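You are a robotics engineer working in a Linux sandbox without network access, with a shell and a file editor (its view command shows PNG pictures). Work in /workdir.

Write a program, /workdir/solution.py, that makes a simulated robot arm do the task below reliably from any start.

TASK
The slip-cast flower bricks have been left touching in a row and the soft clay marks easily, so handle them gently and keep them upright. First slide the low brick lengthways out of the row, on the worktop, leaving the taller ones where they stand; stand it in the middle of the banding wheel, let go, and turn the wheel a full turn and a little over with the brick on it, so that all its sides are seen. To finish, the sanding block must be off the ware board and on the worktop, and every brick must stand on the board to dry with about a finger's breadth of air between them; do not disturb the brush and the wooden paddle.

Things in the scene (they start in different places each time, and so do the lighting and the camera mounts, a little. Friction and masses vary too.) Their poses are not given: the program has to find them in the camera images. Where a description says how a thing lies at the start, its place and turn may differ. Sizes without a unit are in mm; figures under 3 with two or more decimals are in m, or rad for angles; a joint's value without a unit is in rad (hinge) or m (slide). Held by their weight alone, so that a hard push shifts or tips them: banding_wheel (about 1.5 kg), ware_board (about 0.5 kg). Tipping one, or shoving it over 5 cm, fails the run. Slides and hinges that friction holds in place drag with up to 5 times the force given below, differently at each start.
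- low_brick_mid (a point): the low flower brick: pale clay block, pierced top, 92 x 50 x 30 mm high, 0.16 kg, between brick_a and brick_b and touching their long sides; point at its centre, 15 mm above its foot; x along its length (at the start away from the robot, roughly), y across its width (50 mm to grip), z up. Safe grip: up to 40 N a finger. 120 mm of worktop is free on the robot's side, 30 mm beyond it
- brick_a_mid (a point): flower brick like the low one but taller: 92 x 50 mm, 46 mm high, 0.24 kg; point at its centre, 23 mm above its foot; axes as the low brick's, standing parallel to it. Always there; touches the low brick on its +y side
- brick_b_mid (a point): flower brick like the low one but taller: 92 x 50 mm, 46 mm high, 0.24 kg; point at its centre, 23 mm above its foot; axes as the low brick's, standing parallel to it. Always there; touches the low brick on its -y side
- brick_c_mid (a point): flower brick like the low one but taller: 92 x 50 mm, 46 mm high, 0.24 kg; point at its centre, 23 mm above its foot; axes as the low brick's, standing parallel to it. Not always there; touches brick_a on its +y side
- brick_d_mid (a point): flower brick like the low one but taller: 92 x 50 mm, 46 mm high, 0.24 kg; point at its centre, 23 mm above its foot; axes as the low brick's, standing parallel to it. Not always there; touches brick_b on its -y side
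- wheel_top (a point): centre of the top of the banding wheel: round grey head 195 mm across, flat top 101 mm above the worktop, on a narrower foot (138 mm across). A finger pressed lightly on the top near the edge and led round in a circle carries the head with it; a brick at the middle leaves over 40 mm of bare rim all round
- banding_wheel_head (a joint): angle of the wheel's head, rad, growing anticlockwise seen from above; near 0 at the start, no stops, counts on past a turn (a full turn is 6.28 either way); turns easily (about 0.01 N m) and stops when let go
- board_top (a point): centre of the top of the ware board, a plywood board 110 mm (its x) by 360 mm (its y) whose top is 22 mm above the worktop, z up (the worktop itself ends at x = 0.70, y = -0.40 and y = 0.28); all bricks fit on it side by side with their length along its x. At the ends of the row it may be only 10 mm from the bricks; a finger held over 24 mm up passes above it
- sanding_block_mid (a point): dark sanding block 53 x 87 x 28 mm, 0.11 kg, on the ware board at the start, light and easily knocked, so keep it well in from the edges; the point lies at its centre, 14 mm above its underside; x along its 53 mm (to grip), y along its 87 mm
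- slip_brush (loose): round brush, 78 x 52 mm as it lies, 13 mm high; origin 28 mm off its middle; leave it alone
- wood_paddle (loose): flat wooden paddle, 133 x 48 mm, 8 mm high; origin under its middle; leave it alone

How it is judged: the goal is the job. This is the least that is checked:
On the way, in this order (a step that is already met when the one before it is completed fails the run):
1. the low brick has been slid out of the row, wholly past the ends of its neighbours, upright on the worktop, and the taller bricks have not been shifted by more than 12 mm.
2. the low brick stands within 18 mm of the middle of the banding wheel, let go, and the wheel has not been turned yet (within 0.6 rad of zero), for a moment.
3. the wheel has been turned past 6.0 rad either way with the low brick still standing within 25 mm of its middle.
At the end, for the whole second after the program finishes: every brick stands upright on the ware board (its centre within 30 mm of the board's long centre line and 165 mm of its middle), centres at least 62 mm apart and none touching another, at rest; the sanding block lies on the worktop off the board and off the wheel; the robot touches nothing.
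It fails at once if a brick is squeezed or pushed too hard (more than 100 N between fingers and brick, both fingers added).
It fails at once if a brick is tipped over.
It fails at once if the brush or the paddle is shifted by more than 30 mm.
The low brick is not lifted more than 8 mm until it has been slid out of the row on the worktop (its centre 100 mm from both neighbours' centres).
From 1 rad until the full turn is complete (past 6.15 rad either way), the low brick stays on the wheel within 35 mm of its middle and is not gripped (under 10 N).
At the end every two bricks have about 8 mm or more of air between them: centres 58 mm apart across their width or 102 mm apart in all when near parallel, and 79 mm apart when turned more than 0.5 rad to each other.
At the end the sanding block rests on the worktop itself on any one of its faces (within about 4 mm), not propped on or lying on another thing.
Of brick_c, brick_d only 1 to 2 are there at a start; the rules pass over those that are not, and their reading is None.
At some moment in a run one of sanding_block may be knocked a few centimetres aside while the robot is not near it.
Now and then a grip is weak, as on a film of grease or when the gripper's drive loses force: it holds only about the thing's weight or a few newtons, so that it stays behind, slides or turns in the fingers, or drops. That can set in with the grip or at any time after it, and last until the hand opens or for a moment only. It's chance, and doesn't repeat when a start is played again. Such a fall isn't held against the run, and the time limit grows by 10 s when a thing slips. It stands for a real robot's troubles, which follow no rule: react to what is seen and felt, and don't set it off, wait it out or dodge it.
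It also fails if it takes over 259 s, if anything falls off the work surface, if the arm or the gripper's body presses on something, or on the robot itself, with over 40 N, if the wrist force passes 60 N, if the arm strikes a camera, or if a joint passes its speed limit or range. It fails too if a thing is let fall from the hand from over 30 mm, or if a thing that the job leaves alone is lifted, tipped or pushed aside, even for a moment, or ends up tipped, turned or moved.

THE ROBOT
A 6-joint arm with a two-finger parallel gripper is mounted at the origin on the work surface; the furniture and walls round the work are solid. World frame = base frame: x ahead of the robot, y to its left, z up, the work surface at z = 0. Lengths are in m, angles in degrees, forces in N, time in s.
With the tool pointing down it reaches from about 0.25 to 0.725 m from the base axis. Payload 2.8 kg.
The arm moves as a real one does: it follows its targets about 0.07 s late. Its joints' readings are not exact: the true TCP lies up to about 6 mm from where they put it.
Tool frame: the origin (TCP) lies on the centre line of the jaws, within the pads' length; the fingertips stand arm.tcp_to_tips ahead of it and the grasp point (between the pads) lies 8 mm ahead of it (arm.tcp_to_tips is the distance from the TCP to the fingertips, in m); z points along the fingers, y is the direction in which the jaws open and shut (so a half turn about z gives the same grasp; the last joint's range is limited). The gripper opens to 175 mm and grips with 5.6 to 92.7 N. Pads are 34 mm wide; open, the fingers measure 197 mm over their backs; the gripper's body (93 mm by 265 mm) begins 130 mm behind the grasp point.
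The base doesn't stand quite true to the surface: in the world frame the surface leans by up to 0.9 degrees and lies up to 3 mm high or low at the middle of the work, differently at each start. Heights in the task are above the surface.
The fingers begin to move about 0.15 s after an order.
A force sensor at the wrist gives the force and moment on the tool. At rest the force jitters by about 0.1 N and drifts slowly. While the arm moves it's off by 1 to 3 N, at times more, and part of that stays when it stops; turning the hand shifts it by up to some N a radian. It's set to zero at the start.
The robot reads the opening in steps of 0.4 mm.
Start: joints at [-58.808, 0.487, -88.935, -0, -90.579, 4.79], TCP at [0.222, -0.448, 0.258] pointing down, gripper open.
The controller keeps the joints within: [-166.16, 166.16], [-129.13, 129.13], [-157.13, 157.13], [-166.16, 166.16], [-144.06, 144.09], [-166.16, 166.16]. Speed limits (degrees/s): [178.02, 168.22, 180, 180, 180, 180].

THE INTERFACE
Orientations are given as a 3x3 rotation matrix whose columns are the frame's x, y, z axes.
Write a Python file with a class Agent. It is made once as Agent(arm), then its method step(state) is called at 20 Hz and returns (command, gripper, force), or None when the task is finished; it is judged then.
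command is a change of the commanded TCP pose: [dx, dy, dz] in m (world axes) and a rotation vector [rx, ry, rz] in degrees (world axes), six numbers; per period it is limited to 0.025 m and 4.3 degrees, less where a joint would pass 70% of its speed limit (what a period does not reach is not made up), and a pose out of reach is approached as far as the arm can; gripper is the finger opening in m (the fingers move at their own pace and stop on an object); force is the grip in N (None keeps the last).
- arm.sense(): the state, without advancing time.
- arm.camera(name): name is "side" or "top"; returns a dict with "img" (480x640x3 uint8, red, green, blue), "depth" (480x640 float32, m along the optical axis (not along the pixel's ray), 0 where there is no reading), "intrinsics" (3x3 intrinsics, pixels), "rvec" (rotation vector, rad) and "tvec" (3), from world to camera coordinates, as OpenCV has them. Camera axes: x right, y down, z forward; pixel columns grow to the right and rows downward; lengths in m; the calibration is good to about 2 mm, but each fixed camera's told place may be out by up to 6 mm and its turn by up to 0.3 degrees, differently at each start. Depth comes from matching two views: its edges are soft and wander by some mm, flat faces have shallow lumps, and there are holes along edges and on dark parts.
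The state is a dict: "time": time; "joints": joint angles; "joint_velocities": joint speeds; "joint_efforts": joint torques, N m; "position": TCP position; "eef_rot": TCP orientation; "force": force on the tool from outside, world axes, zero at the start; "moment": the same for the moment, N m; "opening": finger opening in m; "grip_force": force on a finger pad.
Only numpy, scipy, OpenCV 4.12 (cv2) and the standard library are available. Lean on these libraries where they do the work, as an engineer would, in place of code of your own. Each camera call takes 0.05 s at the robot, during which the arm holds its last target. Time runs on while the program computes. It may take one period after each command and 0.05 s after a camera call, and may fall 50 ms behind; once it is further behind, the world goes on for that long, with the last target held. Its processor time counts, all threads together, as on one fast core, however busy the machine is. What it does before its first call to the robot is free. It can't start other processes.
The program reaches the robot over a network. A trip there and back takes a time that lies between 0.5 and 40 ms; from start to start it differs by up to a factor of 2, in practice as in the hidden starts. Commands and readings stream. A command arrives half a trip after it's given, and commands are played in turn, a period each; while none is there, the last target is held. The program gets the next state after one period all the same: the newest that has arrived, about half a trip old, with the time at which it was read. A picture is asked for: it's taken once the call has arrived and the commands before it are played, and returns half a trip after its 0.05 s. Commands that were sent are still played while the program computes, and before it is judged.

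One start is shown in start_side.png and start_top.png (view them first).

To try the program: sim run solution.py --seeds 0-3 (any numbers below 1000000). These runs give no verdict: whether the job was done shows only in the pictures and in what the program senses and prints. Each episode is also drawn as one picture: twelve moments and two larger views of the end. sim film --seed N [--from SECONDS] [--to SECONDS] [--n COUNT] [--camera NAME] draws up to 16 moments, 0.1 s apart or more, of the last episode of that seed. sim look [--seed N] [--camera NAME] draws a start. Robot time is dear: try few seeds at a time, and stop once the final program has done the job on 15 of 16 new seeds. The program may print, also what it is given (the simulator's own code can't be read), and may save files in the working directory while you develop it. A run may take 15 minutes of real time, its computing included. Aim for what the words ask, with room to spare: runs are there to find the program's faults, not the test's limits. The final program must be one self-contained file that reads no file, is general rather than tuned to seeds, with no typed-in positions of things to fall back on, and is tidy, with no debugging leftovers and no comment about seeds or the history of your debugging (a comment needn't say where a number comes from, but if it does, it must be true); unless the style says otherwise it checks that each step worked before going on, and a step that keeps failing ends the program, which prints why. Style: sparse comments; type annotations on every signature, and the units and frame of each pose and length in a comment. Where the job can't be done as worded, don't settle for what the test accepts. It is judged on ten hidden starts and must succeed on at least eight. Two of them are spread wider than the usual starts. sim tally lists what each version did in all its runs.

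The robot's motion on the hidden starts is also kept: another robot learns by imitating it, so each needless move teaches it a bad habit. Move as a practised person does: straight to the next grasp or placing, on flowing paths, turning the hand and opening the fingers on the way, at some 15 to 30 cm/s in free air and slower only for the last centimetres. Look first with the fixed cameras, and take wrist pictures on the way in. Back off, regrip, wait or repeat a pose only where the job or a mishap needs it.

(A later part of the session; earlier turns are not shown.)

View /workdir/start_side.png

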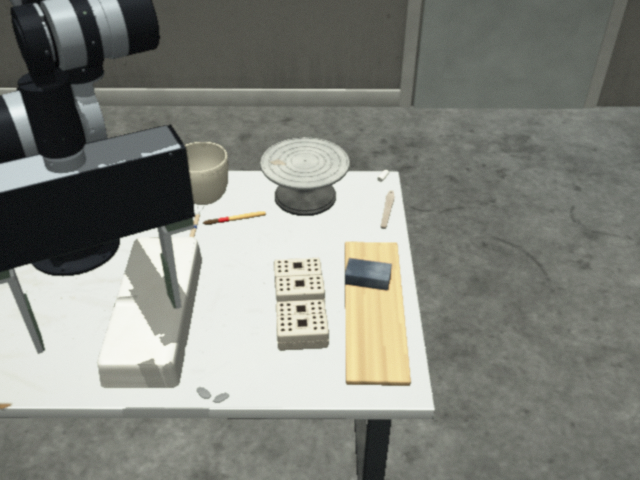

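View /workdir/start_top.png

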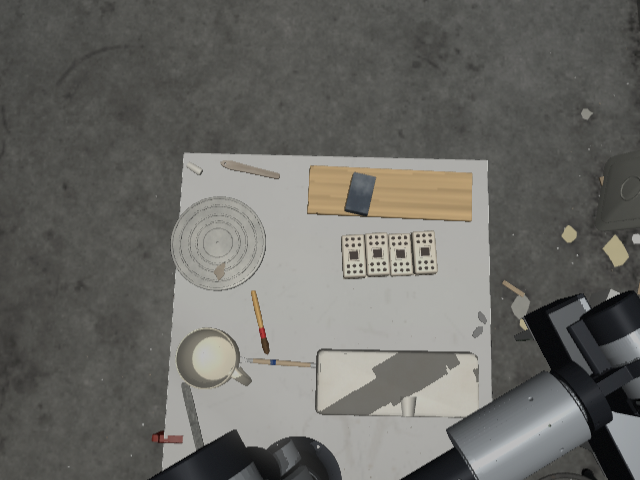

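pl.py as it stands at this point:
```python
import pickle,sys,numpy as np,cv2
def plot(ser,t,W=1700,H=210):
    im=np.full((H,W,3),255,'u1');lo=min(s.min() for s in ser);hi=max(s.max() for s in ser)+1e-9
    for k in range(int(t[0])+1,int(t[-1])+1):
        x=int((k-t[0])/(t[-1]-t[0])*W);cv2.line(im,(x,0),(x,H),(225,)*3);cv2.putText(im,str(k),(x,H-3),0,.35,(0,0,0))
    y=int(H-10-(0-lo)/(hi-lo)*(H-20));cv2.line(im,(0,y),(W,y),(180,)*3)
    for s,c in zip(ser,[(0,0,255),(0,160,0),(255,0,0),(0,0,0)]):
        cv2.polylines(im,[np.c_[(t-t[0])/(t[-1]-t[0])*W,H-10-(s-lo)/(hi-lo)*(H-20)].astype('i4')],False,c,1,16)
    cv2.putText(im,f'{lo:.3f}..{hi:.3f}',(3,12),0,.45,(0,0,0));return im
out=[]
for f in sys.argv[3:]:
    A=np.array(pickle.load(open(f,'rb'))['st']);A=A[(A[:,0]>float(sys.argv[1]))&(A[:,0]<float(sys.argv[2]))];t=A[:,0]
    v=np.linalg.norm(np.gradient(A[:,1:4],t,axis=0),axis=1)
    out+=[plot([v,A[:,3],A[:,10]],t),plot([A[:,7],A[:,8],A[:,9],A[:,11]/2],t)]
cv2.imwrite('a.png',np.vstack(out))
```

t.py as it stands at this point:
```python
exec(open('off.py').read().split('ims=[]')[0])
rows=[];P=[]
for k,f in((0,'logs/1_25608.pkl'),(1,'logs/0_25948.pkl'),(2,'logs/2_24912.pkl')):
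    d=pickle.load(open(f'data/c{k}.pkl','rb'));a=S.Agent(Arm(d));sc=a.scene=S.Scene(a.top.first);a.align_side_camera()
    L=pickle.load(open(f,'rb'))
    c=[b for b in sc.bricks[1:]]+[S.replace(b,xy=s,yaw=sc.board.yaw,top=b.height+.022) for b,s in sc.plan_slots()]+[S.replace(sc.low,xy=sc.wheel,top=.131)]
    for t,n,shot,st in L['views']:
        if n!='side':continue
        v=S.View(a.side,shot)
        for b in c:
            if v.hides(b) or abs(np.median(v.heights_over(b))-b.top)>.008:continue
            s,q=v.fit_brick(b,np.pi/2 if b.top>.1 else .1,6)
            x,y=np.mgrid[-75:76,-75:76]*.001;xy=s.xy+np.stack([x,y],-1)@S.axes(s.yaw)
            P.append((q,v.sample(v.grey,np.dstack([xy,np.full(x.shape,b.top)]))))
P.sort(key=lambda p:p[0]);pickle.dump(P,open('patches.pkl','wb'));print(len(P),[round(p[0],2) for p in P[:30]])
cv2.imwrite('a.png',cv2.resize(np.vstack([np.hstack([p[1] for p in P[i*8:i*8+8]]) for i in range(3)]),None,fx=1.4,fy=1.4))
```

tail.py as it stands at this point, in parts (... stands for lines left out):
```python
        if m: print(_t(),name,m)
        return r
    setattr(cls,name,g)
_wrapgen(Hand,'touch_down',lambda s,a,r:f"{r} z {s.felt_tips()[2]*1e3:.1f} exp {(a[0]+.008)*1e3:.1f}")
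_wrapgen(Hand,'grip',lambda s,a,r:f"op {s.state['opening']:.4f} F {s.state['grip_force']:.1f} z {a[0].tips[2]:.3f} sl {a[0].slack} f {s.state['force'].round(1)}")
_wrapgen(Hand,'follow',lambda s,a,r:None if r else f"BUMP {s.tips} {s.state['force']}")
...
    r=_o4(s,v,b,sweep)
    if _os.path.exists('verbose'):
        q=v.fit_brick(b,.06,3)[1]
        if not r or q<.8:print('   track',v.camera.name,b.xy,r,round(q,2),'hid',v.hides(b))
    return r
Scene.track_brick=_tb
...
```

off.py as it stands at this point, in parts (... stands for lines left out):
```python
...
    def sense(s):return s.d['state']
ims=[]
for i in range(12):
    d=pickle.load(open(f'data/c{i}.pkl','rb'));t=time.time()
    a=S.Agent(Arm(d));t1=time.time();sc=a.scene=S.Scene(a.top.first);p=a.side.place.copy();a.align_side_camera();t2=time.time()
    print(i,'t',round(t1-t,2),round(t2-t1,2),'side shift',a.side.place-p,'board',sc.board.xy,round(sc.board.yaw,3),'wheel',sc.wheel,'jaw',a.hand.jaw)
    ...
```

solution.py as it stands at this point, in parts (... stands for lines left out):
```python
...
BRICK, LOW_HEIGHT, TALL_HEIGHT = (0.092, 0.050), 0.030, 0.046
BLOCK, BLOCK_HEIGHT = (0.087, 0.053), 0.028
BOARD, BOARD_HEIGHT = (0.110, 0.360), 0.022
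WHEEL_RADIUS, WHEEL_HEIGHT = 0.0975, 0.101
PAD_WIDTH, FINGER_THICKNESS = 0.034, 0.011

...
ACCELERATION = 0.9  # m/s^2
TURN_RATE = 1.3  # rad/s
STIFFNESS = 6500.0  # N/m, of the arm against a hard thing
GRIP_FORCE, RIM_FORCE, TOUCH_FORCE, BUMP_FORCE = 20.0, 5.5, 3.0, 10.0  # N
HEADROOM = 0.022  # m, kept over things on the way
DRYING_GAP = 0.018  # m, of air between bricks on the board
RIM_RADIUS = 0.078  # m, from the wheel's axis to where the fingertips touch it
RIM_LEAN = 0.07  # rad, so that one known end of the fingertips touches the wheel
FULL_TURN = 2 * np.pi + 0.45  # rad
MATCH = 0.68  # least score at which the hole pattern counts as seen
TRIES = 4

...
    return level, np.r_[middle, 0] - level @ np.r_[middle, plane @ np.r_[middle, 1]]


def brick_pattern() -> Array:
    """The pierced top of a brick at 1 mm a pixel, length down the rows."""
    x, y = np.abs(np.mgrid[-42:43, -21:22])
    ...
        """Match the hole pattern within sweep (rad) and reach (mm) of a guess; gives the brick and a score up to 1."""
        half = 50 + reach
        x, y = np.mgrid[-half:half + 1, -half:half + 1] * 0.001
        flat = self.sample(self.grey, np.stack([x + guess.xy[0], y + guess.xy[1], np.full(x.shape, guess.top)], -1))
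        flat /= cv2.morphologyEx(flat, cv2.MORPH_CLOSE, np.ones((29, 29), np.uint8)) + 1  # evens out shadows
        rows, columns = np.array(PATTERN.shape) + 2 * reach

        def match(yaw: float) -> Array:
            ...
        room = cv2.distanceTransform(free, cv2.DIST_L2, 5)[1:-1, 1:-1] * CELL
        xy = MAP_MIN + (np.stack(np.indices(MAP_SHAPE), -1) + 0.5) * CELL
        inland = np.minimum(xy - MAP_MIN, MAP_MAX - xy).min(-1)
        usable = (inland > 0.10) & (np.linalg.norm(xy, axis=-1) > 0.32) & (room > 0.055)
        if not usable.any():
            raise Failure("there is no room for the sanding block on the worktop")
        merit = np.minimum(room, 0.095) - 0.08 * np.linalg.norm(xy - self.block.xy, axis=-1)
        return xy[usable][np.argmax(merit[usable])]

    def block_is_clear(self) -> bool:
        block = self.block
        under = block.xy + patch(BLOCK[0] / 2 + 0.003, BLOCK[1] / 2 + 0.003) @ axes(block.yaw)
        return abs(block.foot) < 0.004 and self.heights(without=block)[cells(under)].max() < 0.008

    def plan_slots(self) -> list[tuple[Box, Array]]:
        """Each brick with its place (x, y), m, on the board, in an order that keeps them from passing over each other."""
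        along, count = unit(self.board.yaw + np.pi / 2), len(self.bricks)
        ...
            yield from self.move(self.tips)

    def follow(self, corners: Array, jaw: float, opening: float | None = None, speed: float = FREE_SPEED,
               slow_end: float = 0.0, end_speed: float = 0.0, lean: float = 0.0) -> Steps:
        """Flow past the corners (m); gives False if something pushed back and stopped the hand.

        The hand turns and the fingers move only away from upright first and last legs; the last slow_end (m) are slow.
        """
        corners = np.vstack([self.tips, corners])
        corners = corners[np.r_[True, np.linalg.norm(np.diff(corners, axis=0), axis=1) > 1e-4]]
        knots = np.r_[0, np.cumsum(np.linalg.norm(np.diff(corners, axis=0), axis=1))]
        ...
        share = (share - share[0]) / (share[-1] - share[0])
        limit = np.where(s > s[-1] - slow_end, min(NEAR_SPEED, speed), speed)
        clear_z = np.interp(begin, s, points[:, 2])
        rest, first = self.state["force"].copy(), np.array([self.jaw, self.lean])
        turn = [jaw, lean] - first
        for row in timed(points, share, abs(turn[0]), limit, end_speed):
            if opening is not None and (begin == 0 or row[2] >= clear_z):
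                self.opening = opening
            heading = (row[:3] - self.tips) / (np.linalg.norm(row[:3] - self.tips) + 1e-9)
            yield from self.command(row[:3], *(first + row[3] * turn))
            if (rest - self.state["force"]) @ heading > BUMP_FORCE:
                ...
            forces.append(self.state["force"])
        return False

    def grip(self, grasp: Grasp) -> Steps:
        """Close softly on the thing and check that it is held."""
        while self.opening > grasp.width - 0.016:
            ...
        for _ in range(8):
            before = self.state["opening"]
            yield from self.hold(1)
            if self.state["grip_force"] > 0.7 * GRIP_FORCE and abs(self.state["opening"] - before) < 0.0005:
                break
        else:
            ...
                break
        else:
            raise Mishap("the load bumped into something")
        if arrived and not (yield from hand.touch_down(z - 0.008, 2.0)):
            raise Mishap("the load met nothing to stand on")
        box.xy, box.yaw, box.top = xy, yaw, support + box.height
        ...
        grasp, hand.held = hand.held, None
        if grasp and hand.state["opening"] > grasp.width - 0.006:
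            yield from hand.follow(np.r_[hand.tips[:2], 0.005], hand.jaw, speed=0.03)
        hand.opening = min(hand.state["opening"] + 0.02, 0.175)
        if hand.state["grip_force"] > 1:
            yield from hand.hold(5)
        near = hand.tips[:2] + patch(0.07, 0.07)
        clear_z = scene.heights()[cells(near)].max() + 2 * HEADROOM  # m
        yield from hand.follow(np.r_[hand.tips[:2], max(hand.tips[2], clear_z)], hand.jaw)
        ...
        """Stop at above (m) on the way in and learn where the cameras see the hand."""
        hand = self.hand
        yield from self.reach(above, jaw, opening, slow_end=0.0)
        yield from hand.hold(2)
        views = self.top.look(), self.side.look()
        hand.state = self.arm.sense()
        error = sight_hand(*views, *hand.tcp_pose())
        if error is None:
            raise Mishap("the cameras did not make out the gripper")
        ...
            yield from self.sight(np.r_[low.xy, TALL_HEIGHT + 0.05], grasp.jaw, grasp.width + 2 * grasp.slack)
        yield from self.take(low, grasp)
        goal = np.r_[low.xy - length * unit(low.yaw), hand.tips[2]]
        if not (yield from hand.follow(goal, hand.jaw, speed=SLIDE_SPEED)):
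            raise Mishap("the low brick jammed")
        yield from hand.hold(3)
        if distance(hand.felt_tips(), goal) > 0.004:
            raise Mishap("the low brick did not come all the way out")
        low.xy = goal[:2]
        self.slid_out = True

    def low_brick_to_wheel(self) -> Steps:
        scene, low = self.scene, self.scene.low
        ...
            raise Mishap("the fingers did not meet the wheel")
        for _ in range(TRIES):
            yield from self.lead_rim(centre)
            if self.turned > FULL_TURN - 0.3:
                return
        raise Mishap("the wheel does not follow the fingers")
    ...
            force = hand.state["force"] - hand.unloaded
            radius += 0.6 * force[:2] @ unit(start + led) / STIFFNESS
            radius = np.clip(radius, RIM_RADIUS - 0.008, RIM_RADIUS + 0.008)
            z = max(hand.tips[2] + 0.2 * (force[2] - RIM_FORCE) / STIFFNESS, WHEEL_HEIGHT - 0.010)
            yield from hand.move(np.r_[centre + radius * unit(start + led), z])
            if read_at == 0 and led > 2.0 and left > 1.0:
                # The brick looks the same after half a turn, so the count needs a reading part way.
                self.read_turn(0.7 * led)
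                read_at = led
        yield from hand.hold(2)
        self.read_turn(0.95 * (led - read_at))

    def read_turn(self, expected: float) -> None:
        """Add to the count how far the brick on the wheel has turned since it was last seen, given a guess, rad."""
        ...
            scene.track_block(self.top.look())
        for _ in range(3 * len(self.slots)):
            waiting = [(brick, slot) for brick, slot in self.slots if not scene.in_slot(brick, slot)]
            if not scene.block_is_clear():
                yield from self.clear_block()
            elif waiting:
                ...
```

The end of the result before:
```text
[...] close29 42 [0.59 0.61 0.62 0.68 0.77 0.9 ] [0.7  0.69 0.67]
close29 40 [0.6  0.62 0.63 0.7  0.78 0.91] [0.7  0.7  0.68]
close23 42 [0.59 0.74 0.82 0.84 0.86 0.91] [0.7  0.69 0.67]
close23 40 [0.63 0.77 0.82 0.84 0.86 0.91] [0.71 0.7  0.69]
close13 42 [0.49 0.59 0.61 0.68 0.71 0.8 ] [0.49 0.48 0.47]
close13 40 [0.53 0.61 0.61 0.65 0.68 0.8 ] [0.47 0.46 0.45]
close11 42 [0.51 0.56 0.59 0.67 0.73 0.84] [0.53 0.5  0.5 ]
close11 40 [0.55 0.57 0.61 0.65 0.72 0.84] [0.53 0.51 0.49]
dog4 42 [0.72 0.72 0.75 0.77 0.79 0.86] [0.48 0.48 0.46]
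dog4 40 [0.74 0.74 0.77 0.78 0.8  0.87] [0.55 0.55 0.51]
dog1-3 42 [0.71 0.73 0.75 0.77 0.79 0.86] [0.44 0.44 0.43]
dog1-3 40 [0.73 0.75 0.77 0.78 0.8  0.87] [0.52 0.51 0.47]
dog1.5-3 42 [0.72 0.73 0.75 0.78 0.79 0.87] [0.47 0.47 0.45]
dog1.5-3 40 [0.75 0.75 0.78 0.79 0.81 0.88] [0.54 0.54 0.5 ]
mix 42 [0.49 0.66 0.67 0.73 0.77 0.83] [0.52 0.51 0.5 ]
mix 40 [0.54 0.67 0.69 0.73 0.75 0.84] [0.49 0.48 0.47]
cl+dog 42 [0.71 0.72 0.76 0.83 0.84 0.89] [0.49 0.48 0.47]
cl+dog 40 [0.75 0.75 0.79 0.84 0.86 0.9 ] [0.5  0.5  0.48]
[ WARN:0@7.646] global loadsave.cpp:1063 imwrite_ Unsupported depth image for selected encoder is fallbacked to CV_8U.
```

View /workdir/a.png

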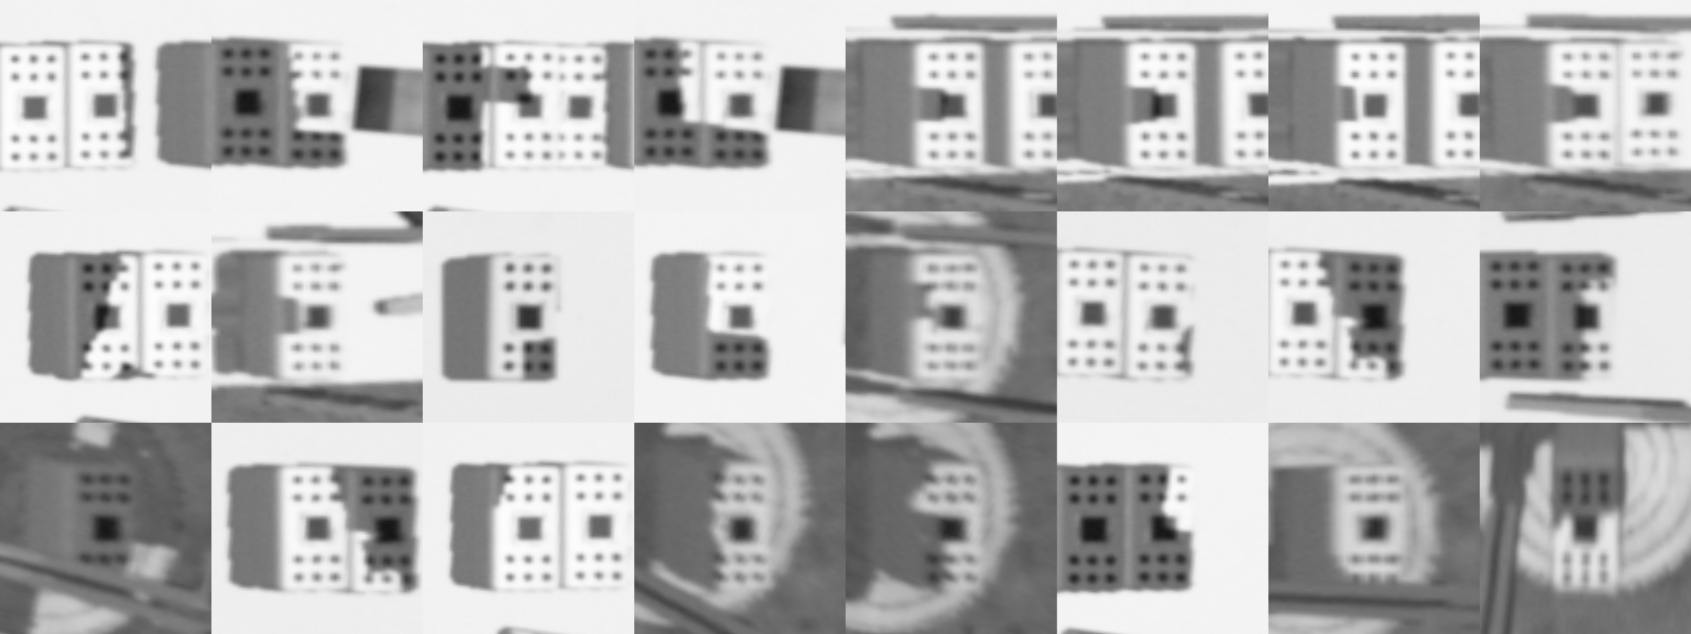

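```bash
cd /workdir; cat > ed.py <<'E'
s=open('/workdir/solution.py').read()
def rep(a,b):
    global s
    assert s.count(a)==1,(s.count(a),a)
    s=s.replace(a,b)
def sect(a,b,new):
    global s
    i=s.index(a);j=s.index(b,i) if b else len(s);s=s[:i]+new+s[j:]
def save(): open('/workdir/solution.py','w').write(s)
E
python3 - <<'E'
exec(open('ed.py').read())
sect("def brick_pattern","PATTERN =",'''def spots(grey: Array) -> Array:
    """The small dark features of an image at 1 mm a pixel, with shadows evened out."""
    even = grey / (cv2.morphologyEx(grey, cv2.MORPH_CLOSE, np.ones((23, 23), np.uint8)) + 1)
    return cv2.GaussianBlur(even, (0, 0), 1) - cv2.GaussianBlur(even, (0, 0), 4)


def brick_pattern() -> Array:
    """The pierced top of a brick at 1 mm a pixel, length down the rows."""
    x, y = np.abs(np.mgrid[-60:61, -38:39])
    holes = (x <= 9) & (y <= 9)
    for hole_x, hole_y in product((22, 35), (0, 13)):
        holes |= np.hypot(x - hole_x, y - hole_y) < 3.8
    return spots(cv2.GaussianBlur(200 - 170 * holes.astype(np.float32), (0, 0), 1.8))[20:-20, 20:-20]


''')
sect("        flat = self.sample(self.grey, np.stack([x + guess","        rows, columns = np.array(PATTERN",'''        flat = spots(self.sample(self.grey, np.dstack([x + guess.xy[0], y + guess.xy[1], np.full(x.shape, guess.top)])))
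''')
rep("MATCH = 0.68","MATCH = 0.58")
rep("20.0, 5.5, 3.0, 10.0","20.0, 6.5, 3.0, 10.0")
rep("hand.tips[2] + 0.2 * (force[2]","hand.tips[2] + 0.35 * (force[2]")
rep("FULL_TURN = 2 * np.pi + 0.45","FULL_TURN = 2 * np.pi + 0.55")
rep("self.turned > FULL_TURN - 0.3:","self.turned > FULL_TURN - 0.4:")
rep('''        rest, first = self.state["force"].copy(), np.array([self.jaw, self.lean])
        turn = [jaw, lean] - first
''','''        rest, first = np.clip(self.state["force"], -3, 3), np.array([self.jaw, self.lean])
        turn, lift = [jaw, lean] - first, 0.0
''')
rep('''            heading = (row[:3]''','''            if press is not None:
                lift = np.clip(lift + 0.25 * (self.state["force"][2] - press) / STIFFNESS, -0.003, 0.003)
                row[2] += lift
            heading = (row[:3]''')
rep("lean: float = 0.0) -> Steps:\n        \"\"\"Flow","lean: float = 0.0, press: float | None = None) -> Steps:\n        \"\"\"Flow")
rep("the last slow_end (m) are slow.\n","the last slow_end (m) are slow.\n        With press (N) the height gives way so as to bear down with that force.\n")
rep("speed=SLIDE_SPEED)","speed=SLIDE_SPEED, press=1.5)")
rep('''        low.xy = goal[:2]
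        self.slid_out = True
''','''        low.xy, self.slid_out = goal[:2], True
        if not hand.grips_firmly():
            raise Mishap("the grip has gone weak")
''')
rep('''if self.state["grip_force"] > 0.7 * GRIP_FORCE and abs''','''if self.grips_firmly() and abs''')
rep("    def grip(self","    def grips_firmly(self) -> bool:\n        return self.state[\"grip_force\"] > 0.6 * GRIP_FORCE\n\n    def grip(self")
rep('''        if arrived and not (yield from hand.touch_down(z - 0.008, 2.0)):''','''        standing = not arrived and hand.state["force"][2] > 2 * TOUCH_FORCE
        if not standing and not (yield from hand.touch_down(z - 0.015, 0.0)):''')
rep('''        hand.opening = min(hand.state["opening"] + 0.02, 0.175)
        if hand.state["grip_force"] > 1:
            yield from hand.hold(5)
''','''        yield from hand.hold(2)
        if hand.state["opening"] > hand.opening + 0.012:
            yield from hand.release(hand.state["opening"] + 0.012)
''')
sect("    def block_is_clear","    def plan_slots",'''    def block_is_clear(self, waiting: list[Box]) -> bool:
        """Whether the block lies flat on the worktop, off board and wheel, and leaves room to grip these bricks."""
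        block = self.block
        under = block.xy + patch(BLOCK[0] / 2, BLOCK[1] / 2) @ axes(block.yaw)
        finger_room = [replace(brick, size=(BRICK[0] + 0.045, PAD_WIDTH)) for brick in waiting]
        return (abs(block.foot) < 0.004 and np.linalg.norm(under - self.wheel, axis=1).min() > WHEEL_FOOT_RADIUS + 0.004
                and not any(box.covers(under, 0.003).any() for box in (self.board, *finger_room)))

''')
rep("WHEEL_RADIUS, WHEEL_HEIGHT = 0.0975, 0.101","WHEEL_RADIUS, WHEEL_FOOT_RADIUS, WHEEL_HEIGHT = 0.0975, 0.069, 0.101")
rep("scene.block_is_clear():","scene.block_is_clear([brick for brick, _ in waiting]):")
rep("np.minimum(room, 0.095)","np.minimum(room, 0.105)")
rep("inland > 0.10","inland > 0.12")
save()
t=open('tail.py').read().replace("(a[0]+.008)","(a[0]+(.008 if a[1] else .015))").replace("if not r or q<.8:","if (not r and not v.hides(b)) or (r and q<.72):")
open('tail.py','w').write(t)
E
python3 off.py | grep -c side; rm logs/*; cat solution.py tail.py > dbg.py; time sim run dbg.py --seeds 3-6;python3 pl.py 0 44 logs/0_* logs/1_* logs/2_* logs/3_*
```

View /workdir/a.png

```text
12
seed 3: ran (44.84 s, 0.34 s of it while the program computed)
  peaks (forces smoothed over 0.04 s; joint_speed as a share of its limit): {'wrist_N': 14.68, 'joint_speed': 0.45}
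  printed:
    2.42 sight [-0.0015 -0.003  -0.0015]
    3.73 grip op 0.0921 F 20.0 z 0.011 sl 0.012 f [-0.7 -0.1  0.8]
    7.53 touch_down True z 113.8 exp 112.1
    9.57 touch_down True z 101.7 exp 101.0
    10.92 turn exp 1.46 got 1.83 total 1.83 off [ 3.8689 -1.5336]
    14.22 turn exp 4.75 got 5.07 total 6.9 off [ 2.0259 -3.9966]
    17.64 grip op 0.0500 F 20.0 z 0.030 sl 0.012 f [-0.1  0.4 -0.5]
    19.84 touch_down True z 11.1 exp 8.4
       track side [0.5223 0.1111] True 0.68 hid True
    20.14   block side True [ 8.6814 -1.4193] 0.028
    22.48 grip op 0.0924 F 19.9 z 0.110 sl 0.012 f [-0.5 -0.1  2.5]
    24.73 touch_down True z 30.0 exp 31.0
    25.03   block side True [-8.9191  1.8036] 0.028
    27.19 grip op 0.0921 F 20.0 z 0.023 sl 0.012 f [-1.3 -0.1  2.2]
    29.24 touch_down True z 43.8 exp 44.7
    31.64 grip op 0.0921 F 20.0 z 0.016 sl 0.012 f [-0.3  1.   1.4]
    33.44 touch_down True z 37.4 exp 37.9
    35.98 grip op 0.0921 F 20.0 z 0.014 sl 0.012 f [-1.   0.1  1.6]
    37.98 touch_down True z 35.3 exp 35.8
    38.28   block side True [-45.4843  -1.3054] 0.028
    40.48 grip op 0.0921 F 20.0 z 0.015 sl 0.012 f [-0.9  0.4  1.4]
    42.27 touch_down True z 36.3 exp 36.8
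       track side [ 0.6442 -0.0157] True 0.65 hid True
    Done: the bricks stand on the ware board.
    final [((-1, -137), -0.0), ((-1, -69), 0.0), ((0, -1), -0.01), ((0, 68), -0.0), ((0, 135), 0.01)] block [ 0.3286 -0.0451] 0.028
    logs/2_26013.pkl
seed 4: ran (40.26 s, 0.31 s of it while the program computed)
  peaks (forces smoothed over 0.04 s; joint_speed as a share of its limit): {'wrist_N': 20.18, 'joint_speed': 0.48}
  printed:
    2.34 sight [-0.0081  0.0024 -0.0018]
    3.59 grip op 0.0921 F 20.0 z 0.011 sl 0.012 f [0.3 1.1 1. ]
    7.34 touch_down True z 116.1 exp 112.3
    9.37 touch_down True z 100.7 exp 101.0
    10.72 turn exp 1.41 got 1.9 total 1.9 off [-0.1976  4.9601]
    14.0 turn exp 4.69 got 4.9 total 6.8 off [-0.2674 -0.2308]
    17.53 grip op 0.0500 F 19.8 z 0.030 sl 0.012 f [ 0.8 -0.1  0.5]
    19.63 touch_down True z 9.0 exp 8.4
    22.16 grip op 0.0921 F 20.0 z 0.110 sl 0.012 f [1.4 0.7 0.8]
    24.26 touch_down True z 31.3 exp 31.0
    26.73 grip op 0.0921 F 20.0 z 0.014 sl 0.012 f [ 0.9 -0.3  1.3]
    28.58 touch_down True z 35.6 exp 35.8
    31.22 grip op 0.0921 F 20.0 z 0.016 sl 0.012 f [1.3 0.7 1.1]
    33.32 touch_down True z 37.5 exp 37.7
    35.89 grip op 0.0921 F 20.0 z 0.014 sl 0.012 f [ 1.2 -0.3  0.5]
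    37.74 touch_down True z 36.1 exp 36.3
       track side [ 0.6268 -0.1801] True 0.67 hid True
    Done: the bricks stand on the ware board.
    final [((-1, -102), 0.0), ((-2, -34), 0.0), ((-2, 34), 0.01), ((-2, 101), 0.01)] block [ 0.4532 -0.0344] 0.028
    logs/1_25806.pkl
seed 5: ran (7.55 s, 0.39 s of it while the program computed)
  peaks (forces smoothed over 0.04 s; joint_speed as a share of its limit): {'wrist_N': 46.43, 'joint_speed': 0.32}
  printed:
    2.5 sight [-0.0054  0.0009  0.0027]
    3.75 grip op 0.0921 F 20.0 z 0.011 sl 0.012 f [ 0.5 -0.5 -0. ]
    4.9 follow BUMP [ 0.3261 -0.0811  0.0128] [ 26.7242   1.3336 -24.2479]
    4.9 s, trying to stand the low brick on the wheel: the low brick jammed.
    5.15 follow BUMP [ 0.3264 -0.0813  0.0118] [-3.0134  4.0002 51.0806]
    5.65 follow BUMP [ 0.3318 -0.0818  0.0128] [ 18.4989  -1.1832 -15.6819]
       track side [ 0.4165 -0.0884] False 0.13 hid False
    6.22 follow BUMP [ 0.3322 -0.0819  0.0143] [ 7.0165 -0.2103 -5.8091]
    Stopped: the hand is stuck.
    final [((-210, -44), -0.02), ((-210, 6), -0.02), ((-209, 57), -0.03), ((-208, 109), -0.04), ((-207, 159), -0.03)] block [ 0.611  -0.1051] 0.05
    logs/0_23302.pkl
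seed 6: ran (42.49 s, 0.46 s of it while the program computed)
  peaks (forces smoothed over 0.04 s; joint_speed as a share of its limit): {'wrist_N': 13.31, 'joint_speed': 0.47}
  printed:
    2.33 sight [-0.0021 -0.0009  0.0009]
    3.58 grip op 0.0921 F 20.0 z 0.010 sl 0.012 f [ 0.2 -0.9  0.1]
    7.33 touch_down True z 111.8 exp 111.4
    9.42 touch_down True z 100.8 exp 101.0
    10.77 turn exp 1.4 got 1.94 total 1.94 off [ 3.7493 -0.6701]
    13.95 turn exp 4.65 got 4.75 total 6.68 off [ 1.7595 -2.8895]
    13.95   block top True [ 0.7153 42.8841] 0.05
    15.81   block side True [ 0.9878 -3.9426] 0.05
    17.24 grip op 0.0500 F 20.0 z 0.030 sl 0.012 f [-1.3 -0.   0.4]
    19.24 touch_down True z 11.4 exp 8.4
    21.77 grip op 0.0921 F 20.0 z 0.110 sl 0.012 f [-2.3 -1.7  4.8]
    24.02 touch_down True z 29.8 exp 31.0
    26.6 grip op 0.0921 F 20.0 z 0.014 sl 0.012 f [-1.4 -1.9  0.5]
    28.45 touch_down True z 34.4 exp 35.8
       track side [ 0.4972 -0.1392] True 0.63 hid True
    30.98 grip op 0.0924 F 19.9 z 0.014 sl 0.012 f [-1.  -0.6  0.1]
    33.08 touch_down True z 34.6 exp 35.8
    35.62 grip op 0.0921 F 20.0 z 0.015 sl 0.012 f [-1.3 -2.2  0.1]
    36.0 s, trying to set the bricks out to dry: the load slipped out of the fingers.
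    37.81 grip op 0.0921 F 20.0 z 0.028 sl 0.012 f [-1.7 -1.9 -0. ]
    39.86 touch_down True z 48.8 exp 50.0
    Done: the bricks stand on the ware board.
    final [((0, -103), -0.0), ((0, -36), -0.03), ((0, 34), -0.0), ((0, 102), -0.01)] block [ 0.3702 -0.043 ] 0.028
    logs/3_24525.pkl
seed 3 drawn, picture: /workdir/pics/film_24_3.png
seed 4 drawn, picture: /workdir/pics/film_24_4.png
seed 5 drawn, picture: /workdir/pics/film_24_5.png
seed 6 drawn, picture: /workdir/pics/film_24_6.png
4 run

real	2m26.969s
user	0m0.069s
sys	0m0.012s
```

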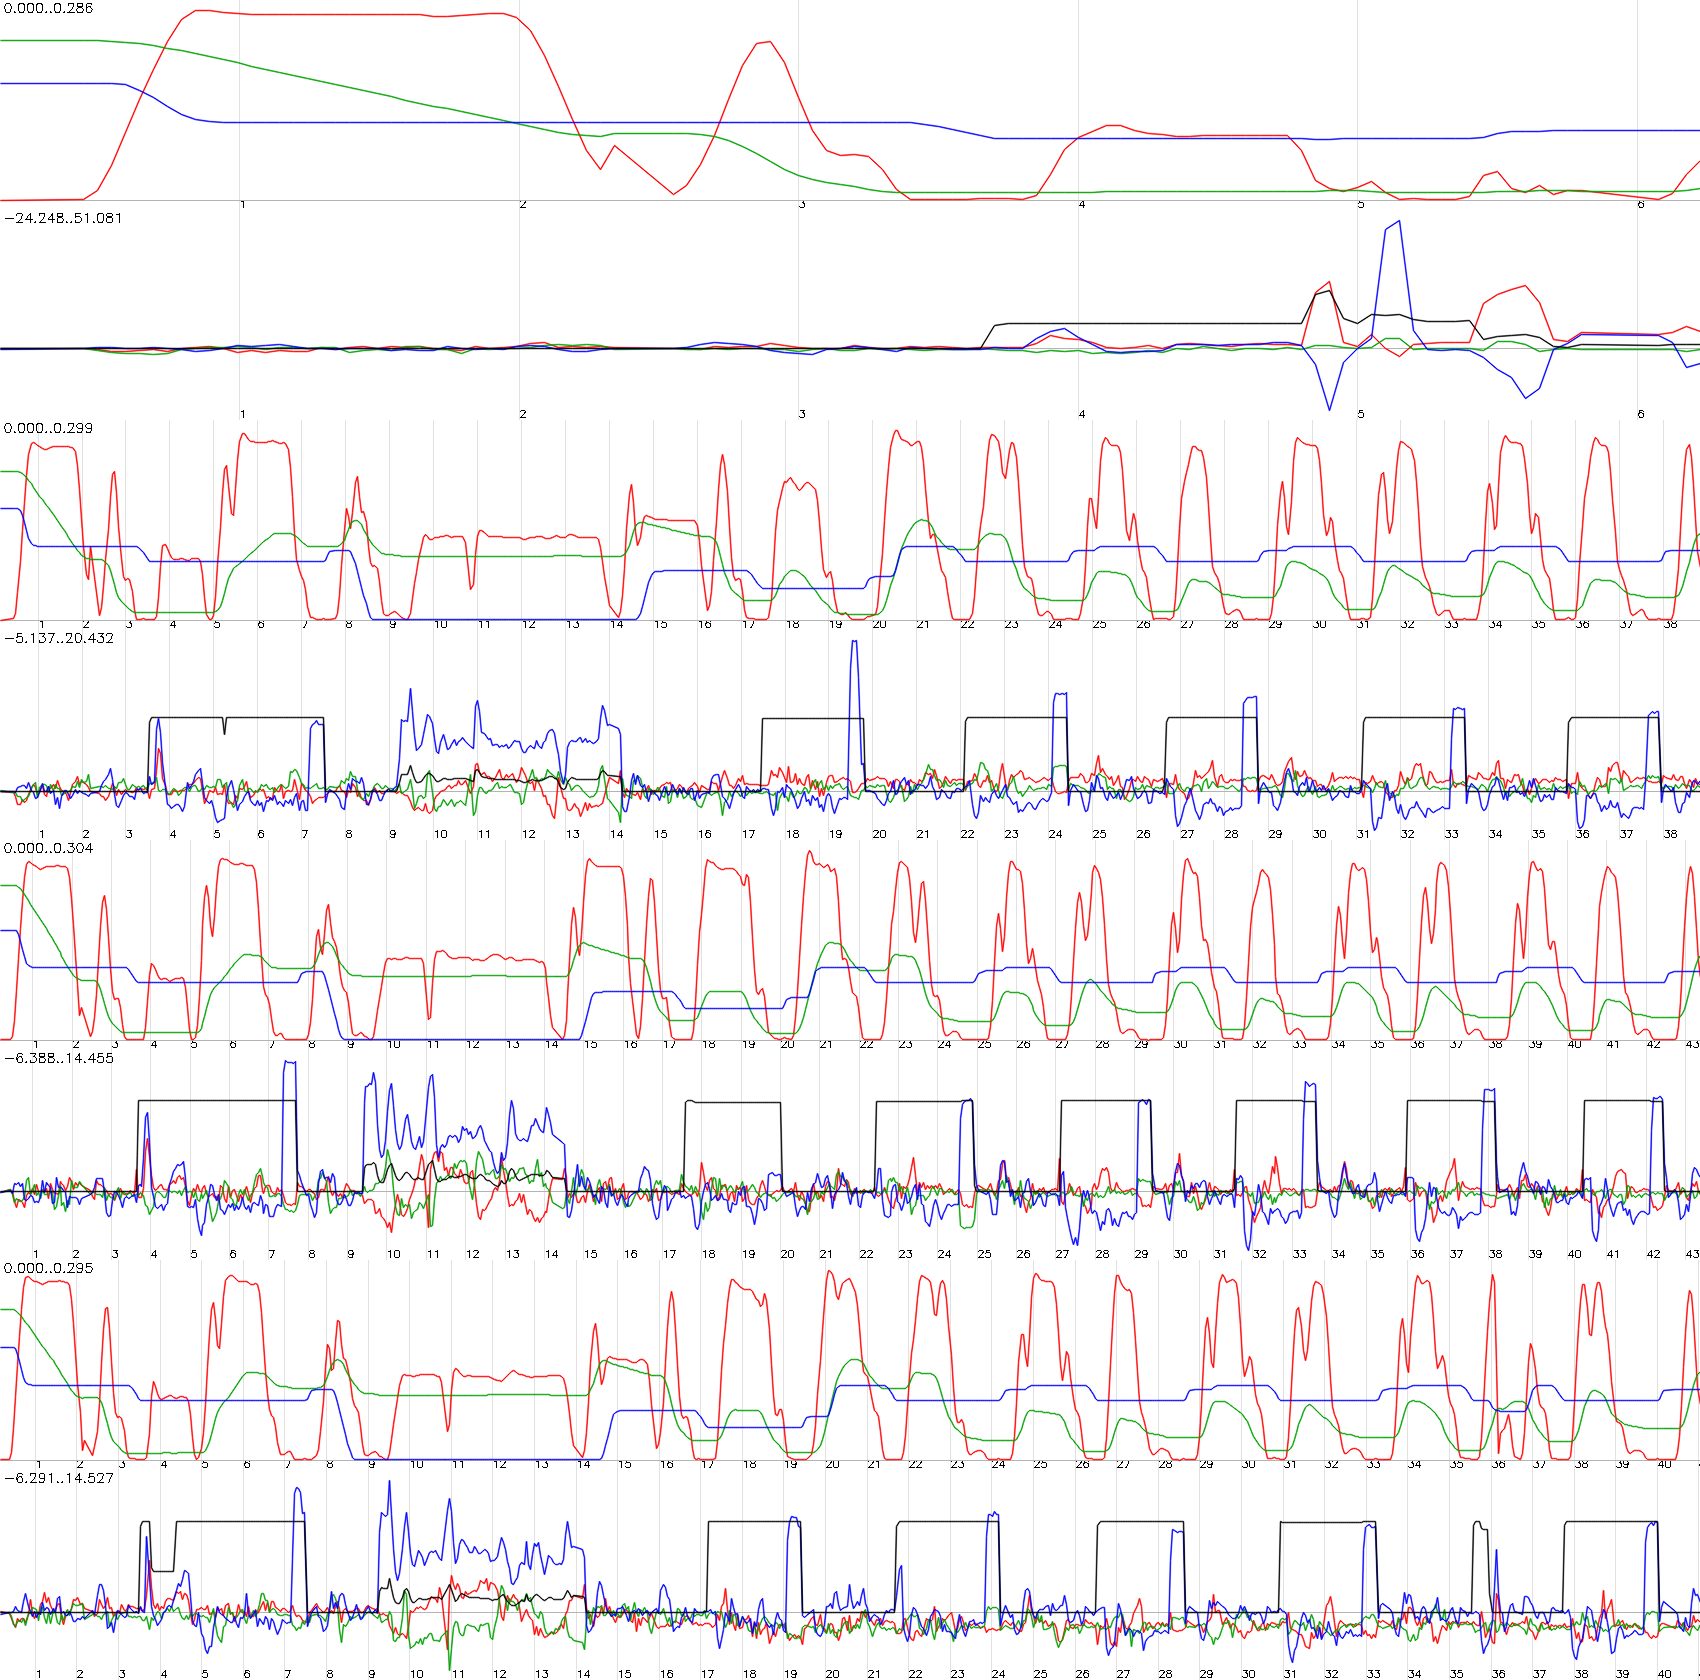

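View /workdir/pics/film_24_5.png

```bash
cd /workdir; cat > t.py <<'E'
exec(open('off.py').read().split('ims=[]')[0])
for i in range(12):
    d=pickle.load(open(f'data/c{i}.pkl','rb'));a=S.Agent(Arm(d));sc=S.Scene(a.top.first);l=sc.low
    s=np.arange(.06,.3,.002);o=[]
    for sg in(-1,1):
        P=l.xy+np.stack(np.meshgrid(sg*s,np.linspace(-.025,.025,15),indexing='ij'),-1)@S.axes(l.yaw)
        h=sc.fixed[S.cells(P)].max(1);o.append([round((s[np.argmax(h>t)]-.046)*1e3) for t in((.008,.015,.03,.045,.055) if sg<0 else(.012,))])
    print(i,l.xy,round(l.yaw,2),o,[round(l.local(b.xy)[0]*1e3,1) for b in sc.bricks[1:]])
    if i==5:
        x,y=np.mgrid[.22:.48:.0005,-.2:.03:.0005];v=a.top.first
        im=np.hstack([v.sample(v.colour,np.dstack([x,y,0*x+z])) for z in(0.,.06)])[...,::-1].copy()
        for k in range(0,520,20):im[k,::8]=(0,0,255);cv2.putText(im,str(220+k//2),(0,k),0,.4,(0,0,255))
        cv2.imwrite('a.png',im)
E
python3 t.py; python3 -c "
import pickle,numpy as np
np.set_printoptions(precision=4,suppress=True,linewidth=200)
A=np.array(pickle.load(open('logs/0_23302.pkl','rb'))['st']);print(A[(A[:,0]>4.7)&(A[:,0]<5.4),:13])"
```

View /workdir/a.png

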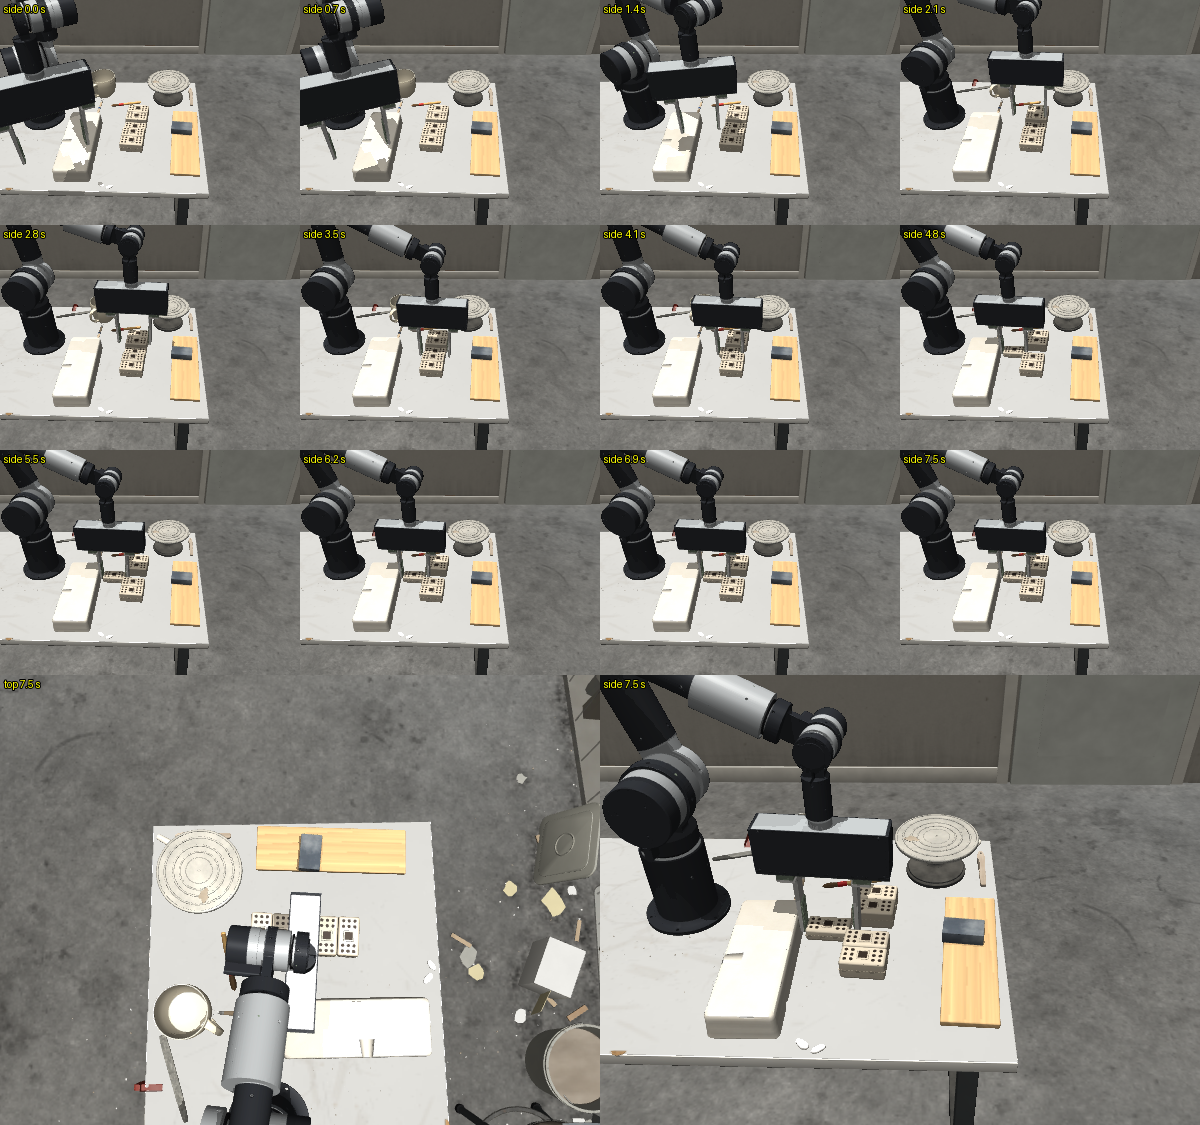

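```text
0 [ 0.4757 -0.1381] -0.03 [[150, 152, 154, 158, 160], [44]] [np.float64(-0.6), np.float64(-0.4), np.float64(-0.2)]
1 [ 0.485  -0.2162] 0.05 [[166, 170, 172, 172, 176], [28]] [np.float64(1.1), np.float64(-1.4), np.float64(-0.6)]
2 [ 0.4992 -0.2452] 0.1 [[174, 174, 178, 178, 180], [36]] [np.float64(-0.1), np.float64(0.5), np.float64(-1.5), np.float64(-1.2)]
3 [ 0.5014 -0.2019] -0.06 [[180, 182, 184, 186, 188], [34]] [np.float64(-1.2), np.float64(0.2), np.float64(1.7), np.float64(1.9)]
4 [ 0.4865 -0.2219] -0.16 [[172, 174, 176, 178, 180], [36]] [np.float64(-0.3), np.float64(-0.0), np.float64(1.9)]
5 [ 0.4165 -0.0884] -0.07 [[96, 100, 100, 102, 104], [106]] [np.float64(0.3), np.float64(0.5), np.float64(-0.1), np.float64(-0.7)]
6 [ 0.4913 -0.1903] -0.08 [[166, 170, 172, 174, 178], [36]] [np.float64(-1.5), np.float64(1.8), np.float64(-0.3)]
7 [ 0.4742 -0.1953] -0.09 [[144, 146, 150, 152, 154], [52]] [np.float64(1.7), np.float64(-0.0), np.float64(1.4), np.float64(0.3)]
8 [ 0.4683 -0.1403] 0.18 [[144, 146, 150, 152, 154], [56]] [np.float64(-0.9), np.float64(0.1), np.float64(-1.6), np.float64(-0.9)]
9 [ 0.4831 -0.1969] -0.25 [[156, 158, 162, 162, 166], [58]] [np.float64(-1.9), np.float64(1.5), np.float64(-0.9), np.float64(-0.8)]
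10 [ 0.4721 -0.1223] 0.08 [[150, 150, 152, 154, 158], [36]] [np.float64(0.3), np.float64(0.2), np.float64(-1.4)]
11 [ 0.4811 -0.1387] 0.16 [[166, 168, 170, 172, 178], [46]] [np.float64(1.0), np.float64(-1.4), np.float64(-1.7)]
[[  4.75     0.3336  -0.0816   0.0124   0.3196  -0.0812   0.0117   1.5864   0.6459   2.6429   0.0921  19.9937   0.076 ]
 [  4.8      0.3287  -0.0812   0.0124   0.3163  -0.081    0.0117   1.2796  -0.0859   1.432    0.0921  19.9944   0.076 ]
 [  4.85     0.3261  -0.0811   0.0128   0.3261  -0.0811   0.0128  22.3441   1.1861  -6.0199   0.0917  43.2357   0.076 ]
 [  4.9      0.326   -0.0811   0.0136   0.3261  -0.0811   0.0118  26.7242   1.3336 -24.2479   0.0917  46.4019   0.076 ]
 [  4.95     0.3263  -0.0812   0.0146   0.3261  -0.0811   0.0104   2.3828   0.5177  -5.4796   0.0921  24.1626   0.076 ]
 [  5.       0.3269  -0.0813   0.0146   0.3261  -0.0811   0.0089   0.8833   0.0712   0.1927   0.0921  19.9928   0.076 ]
 [  5.05     0.3264  -0.0812   0.0127   0.3261  -0.0811   0.0074   5.8799   0.5827   3.9364   0.0921  27.3664   0.076 ]
 [  5.1      0.3264  -0.0813   0.0118   0.3264  -0.0813   0.0118   0.1131   4.0726  47.1629   0.0921  26.4164   0.076 ]
 [  5.15     0.3264  -0.0814   0.0116   0.3264  -0.0813   0.0118  -3.0134   4.0002  51.0806   0.0921  27.0473   0.076 ]
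 [  5.2      0.3265  -0.0814   0.0117   0.3264  -0.0813   0.0118   1.5993  -0.1697   7.4049   0.0921  23.4508   0.076 ]
 [  5.25     0.3266  -0.0813   0.0118   0.3264  -0.0813   0.0118   2.3149   0.2092  -0.2514   0.0921  21.8374   0.1041]
 [  5.3      0.3266  -0.0813   0.0118   0.3264  -0.0813   0.0118   2.666    0.1352  -0.4604   0.0921  21.8805   0.1041]
 [  5.35     0.3266  -0.0813   0.0118   0.3264  -0.0813   0.0118   2.4244   0.0526  -0.2269   0.0921  21.9081   0.1041]]
```

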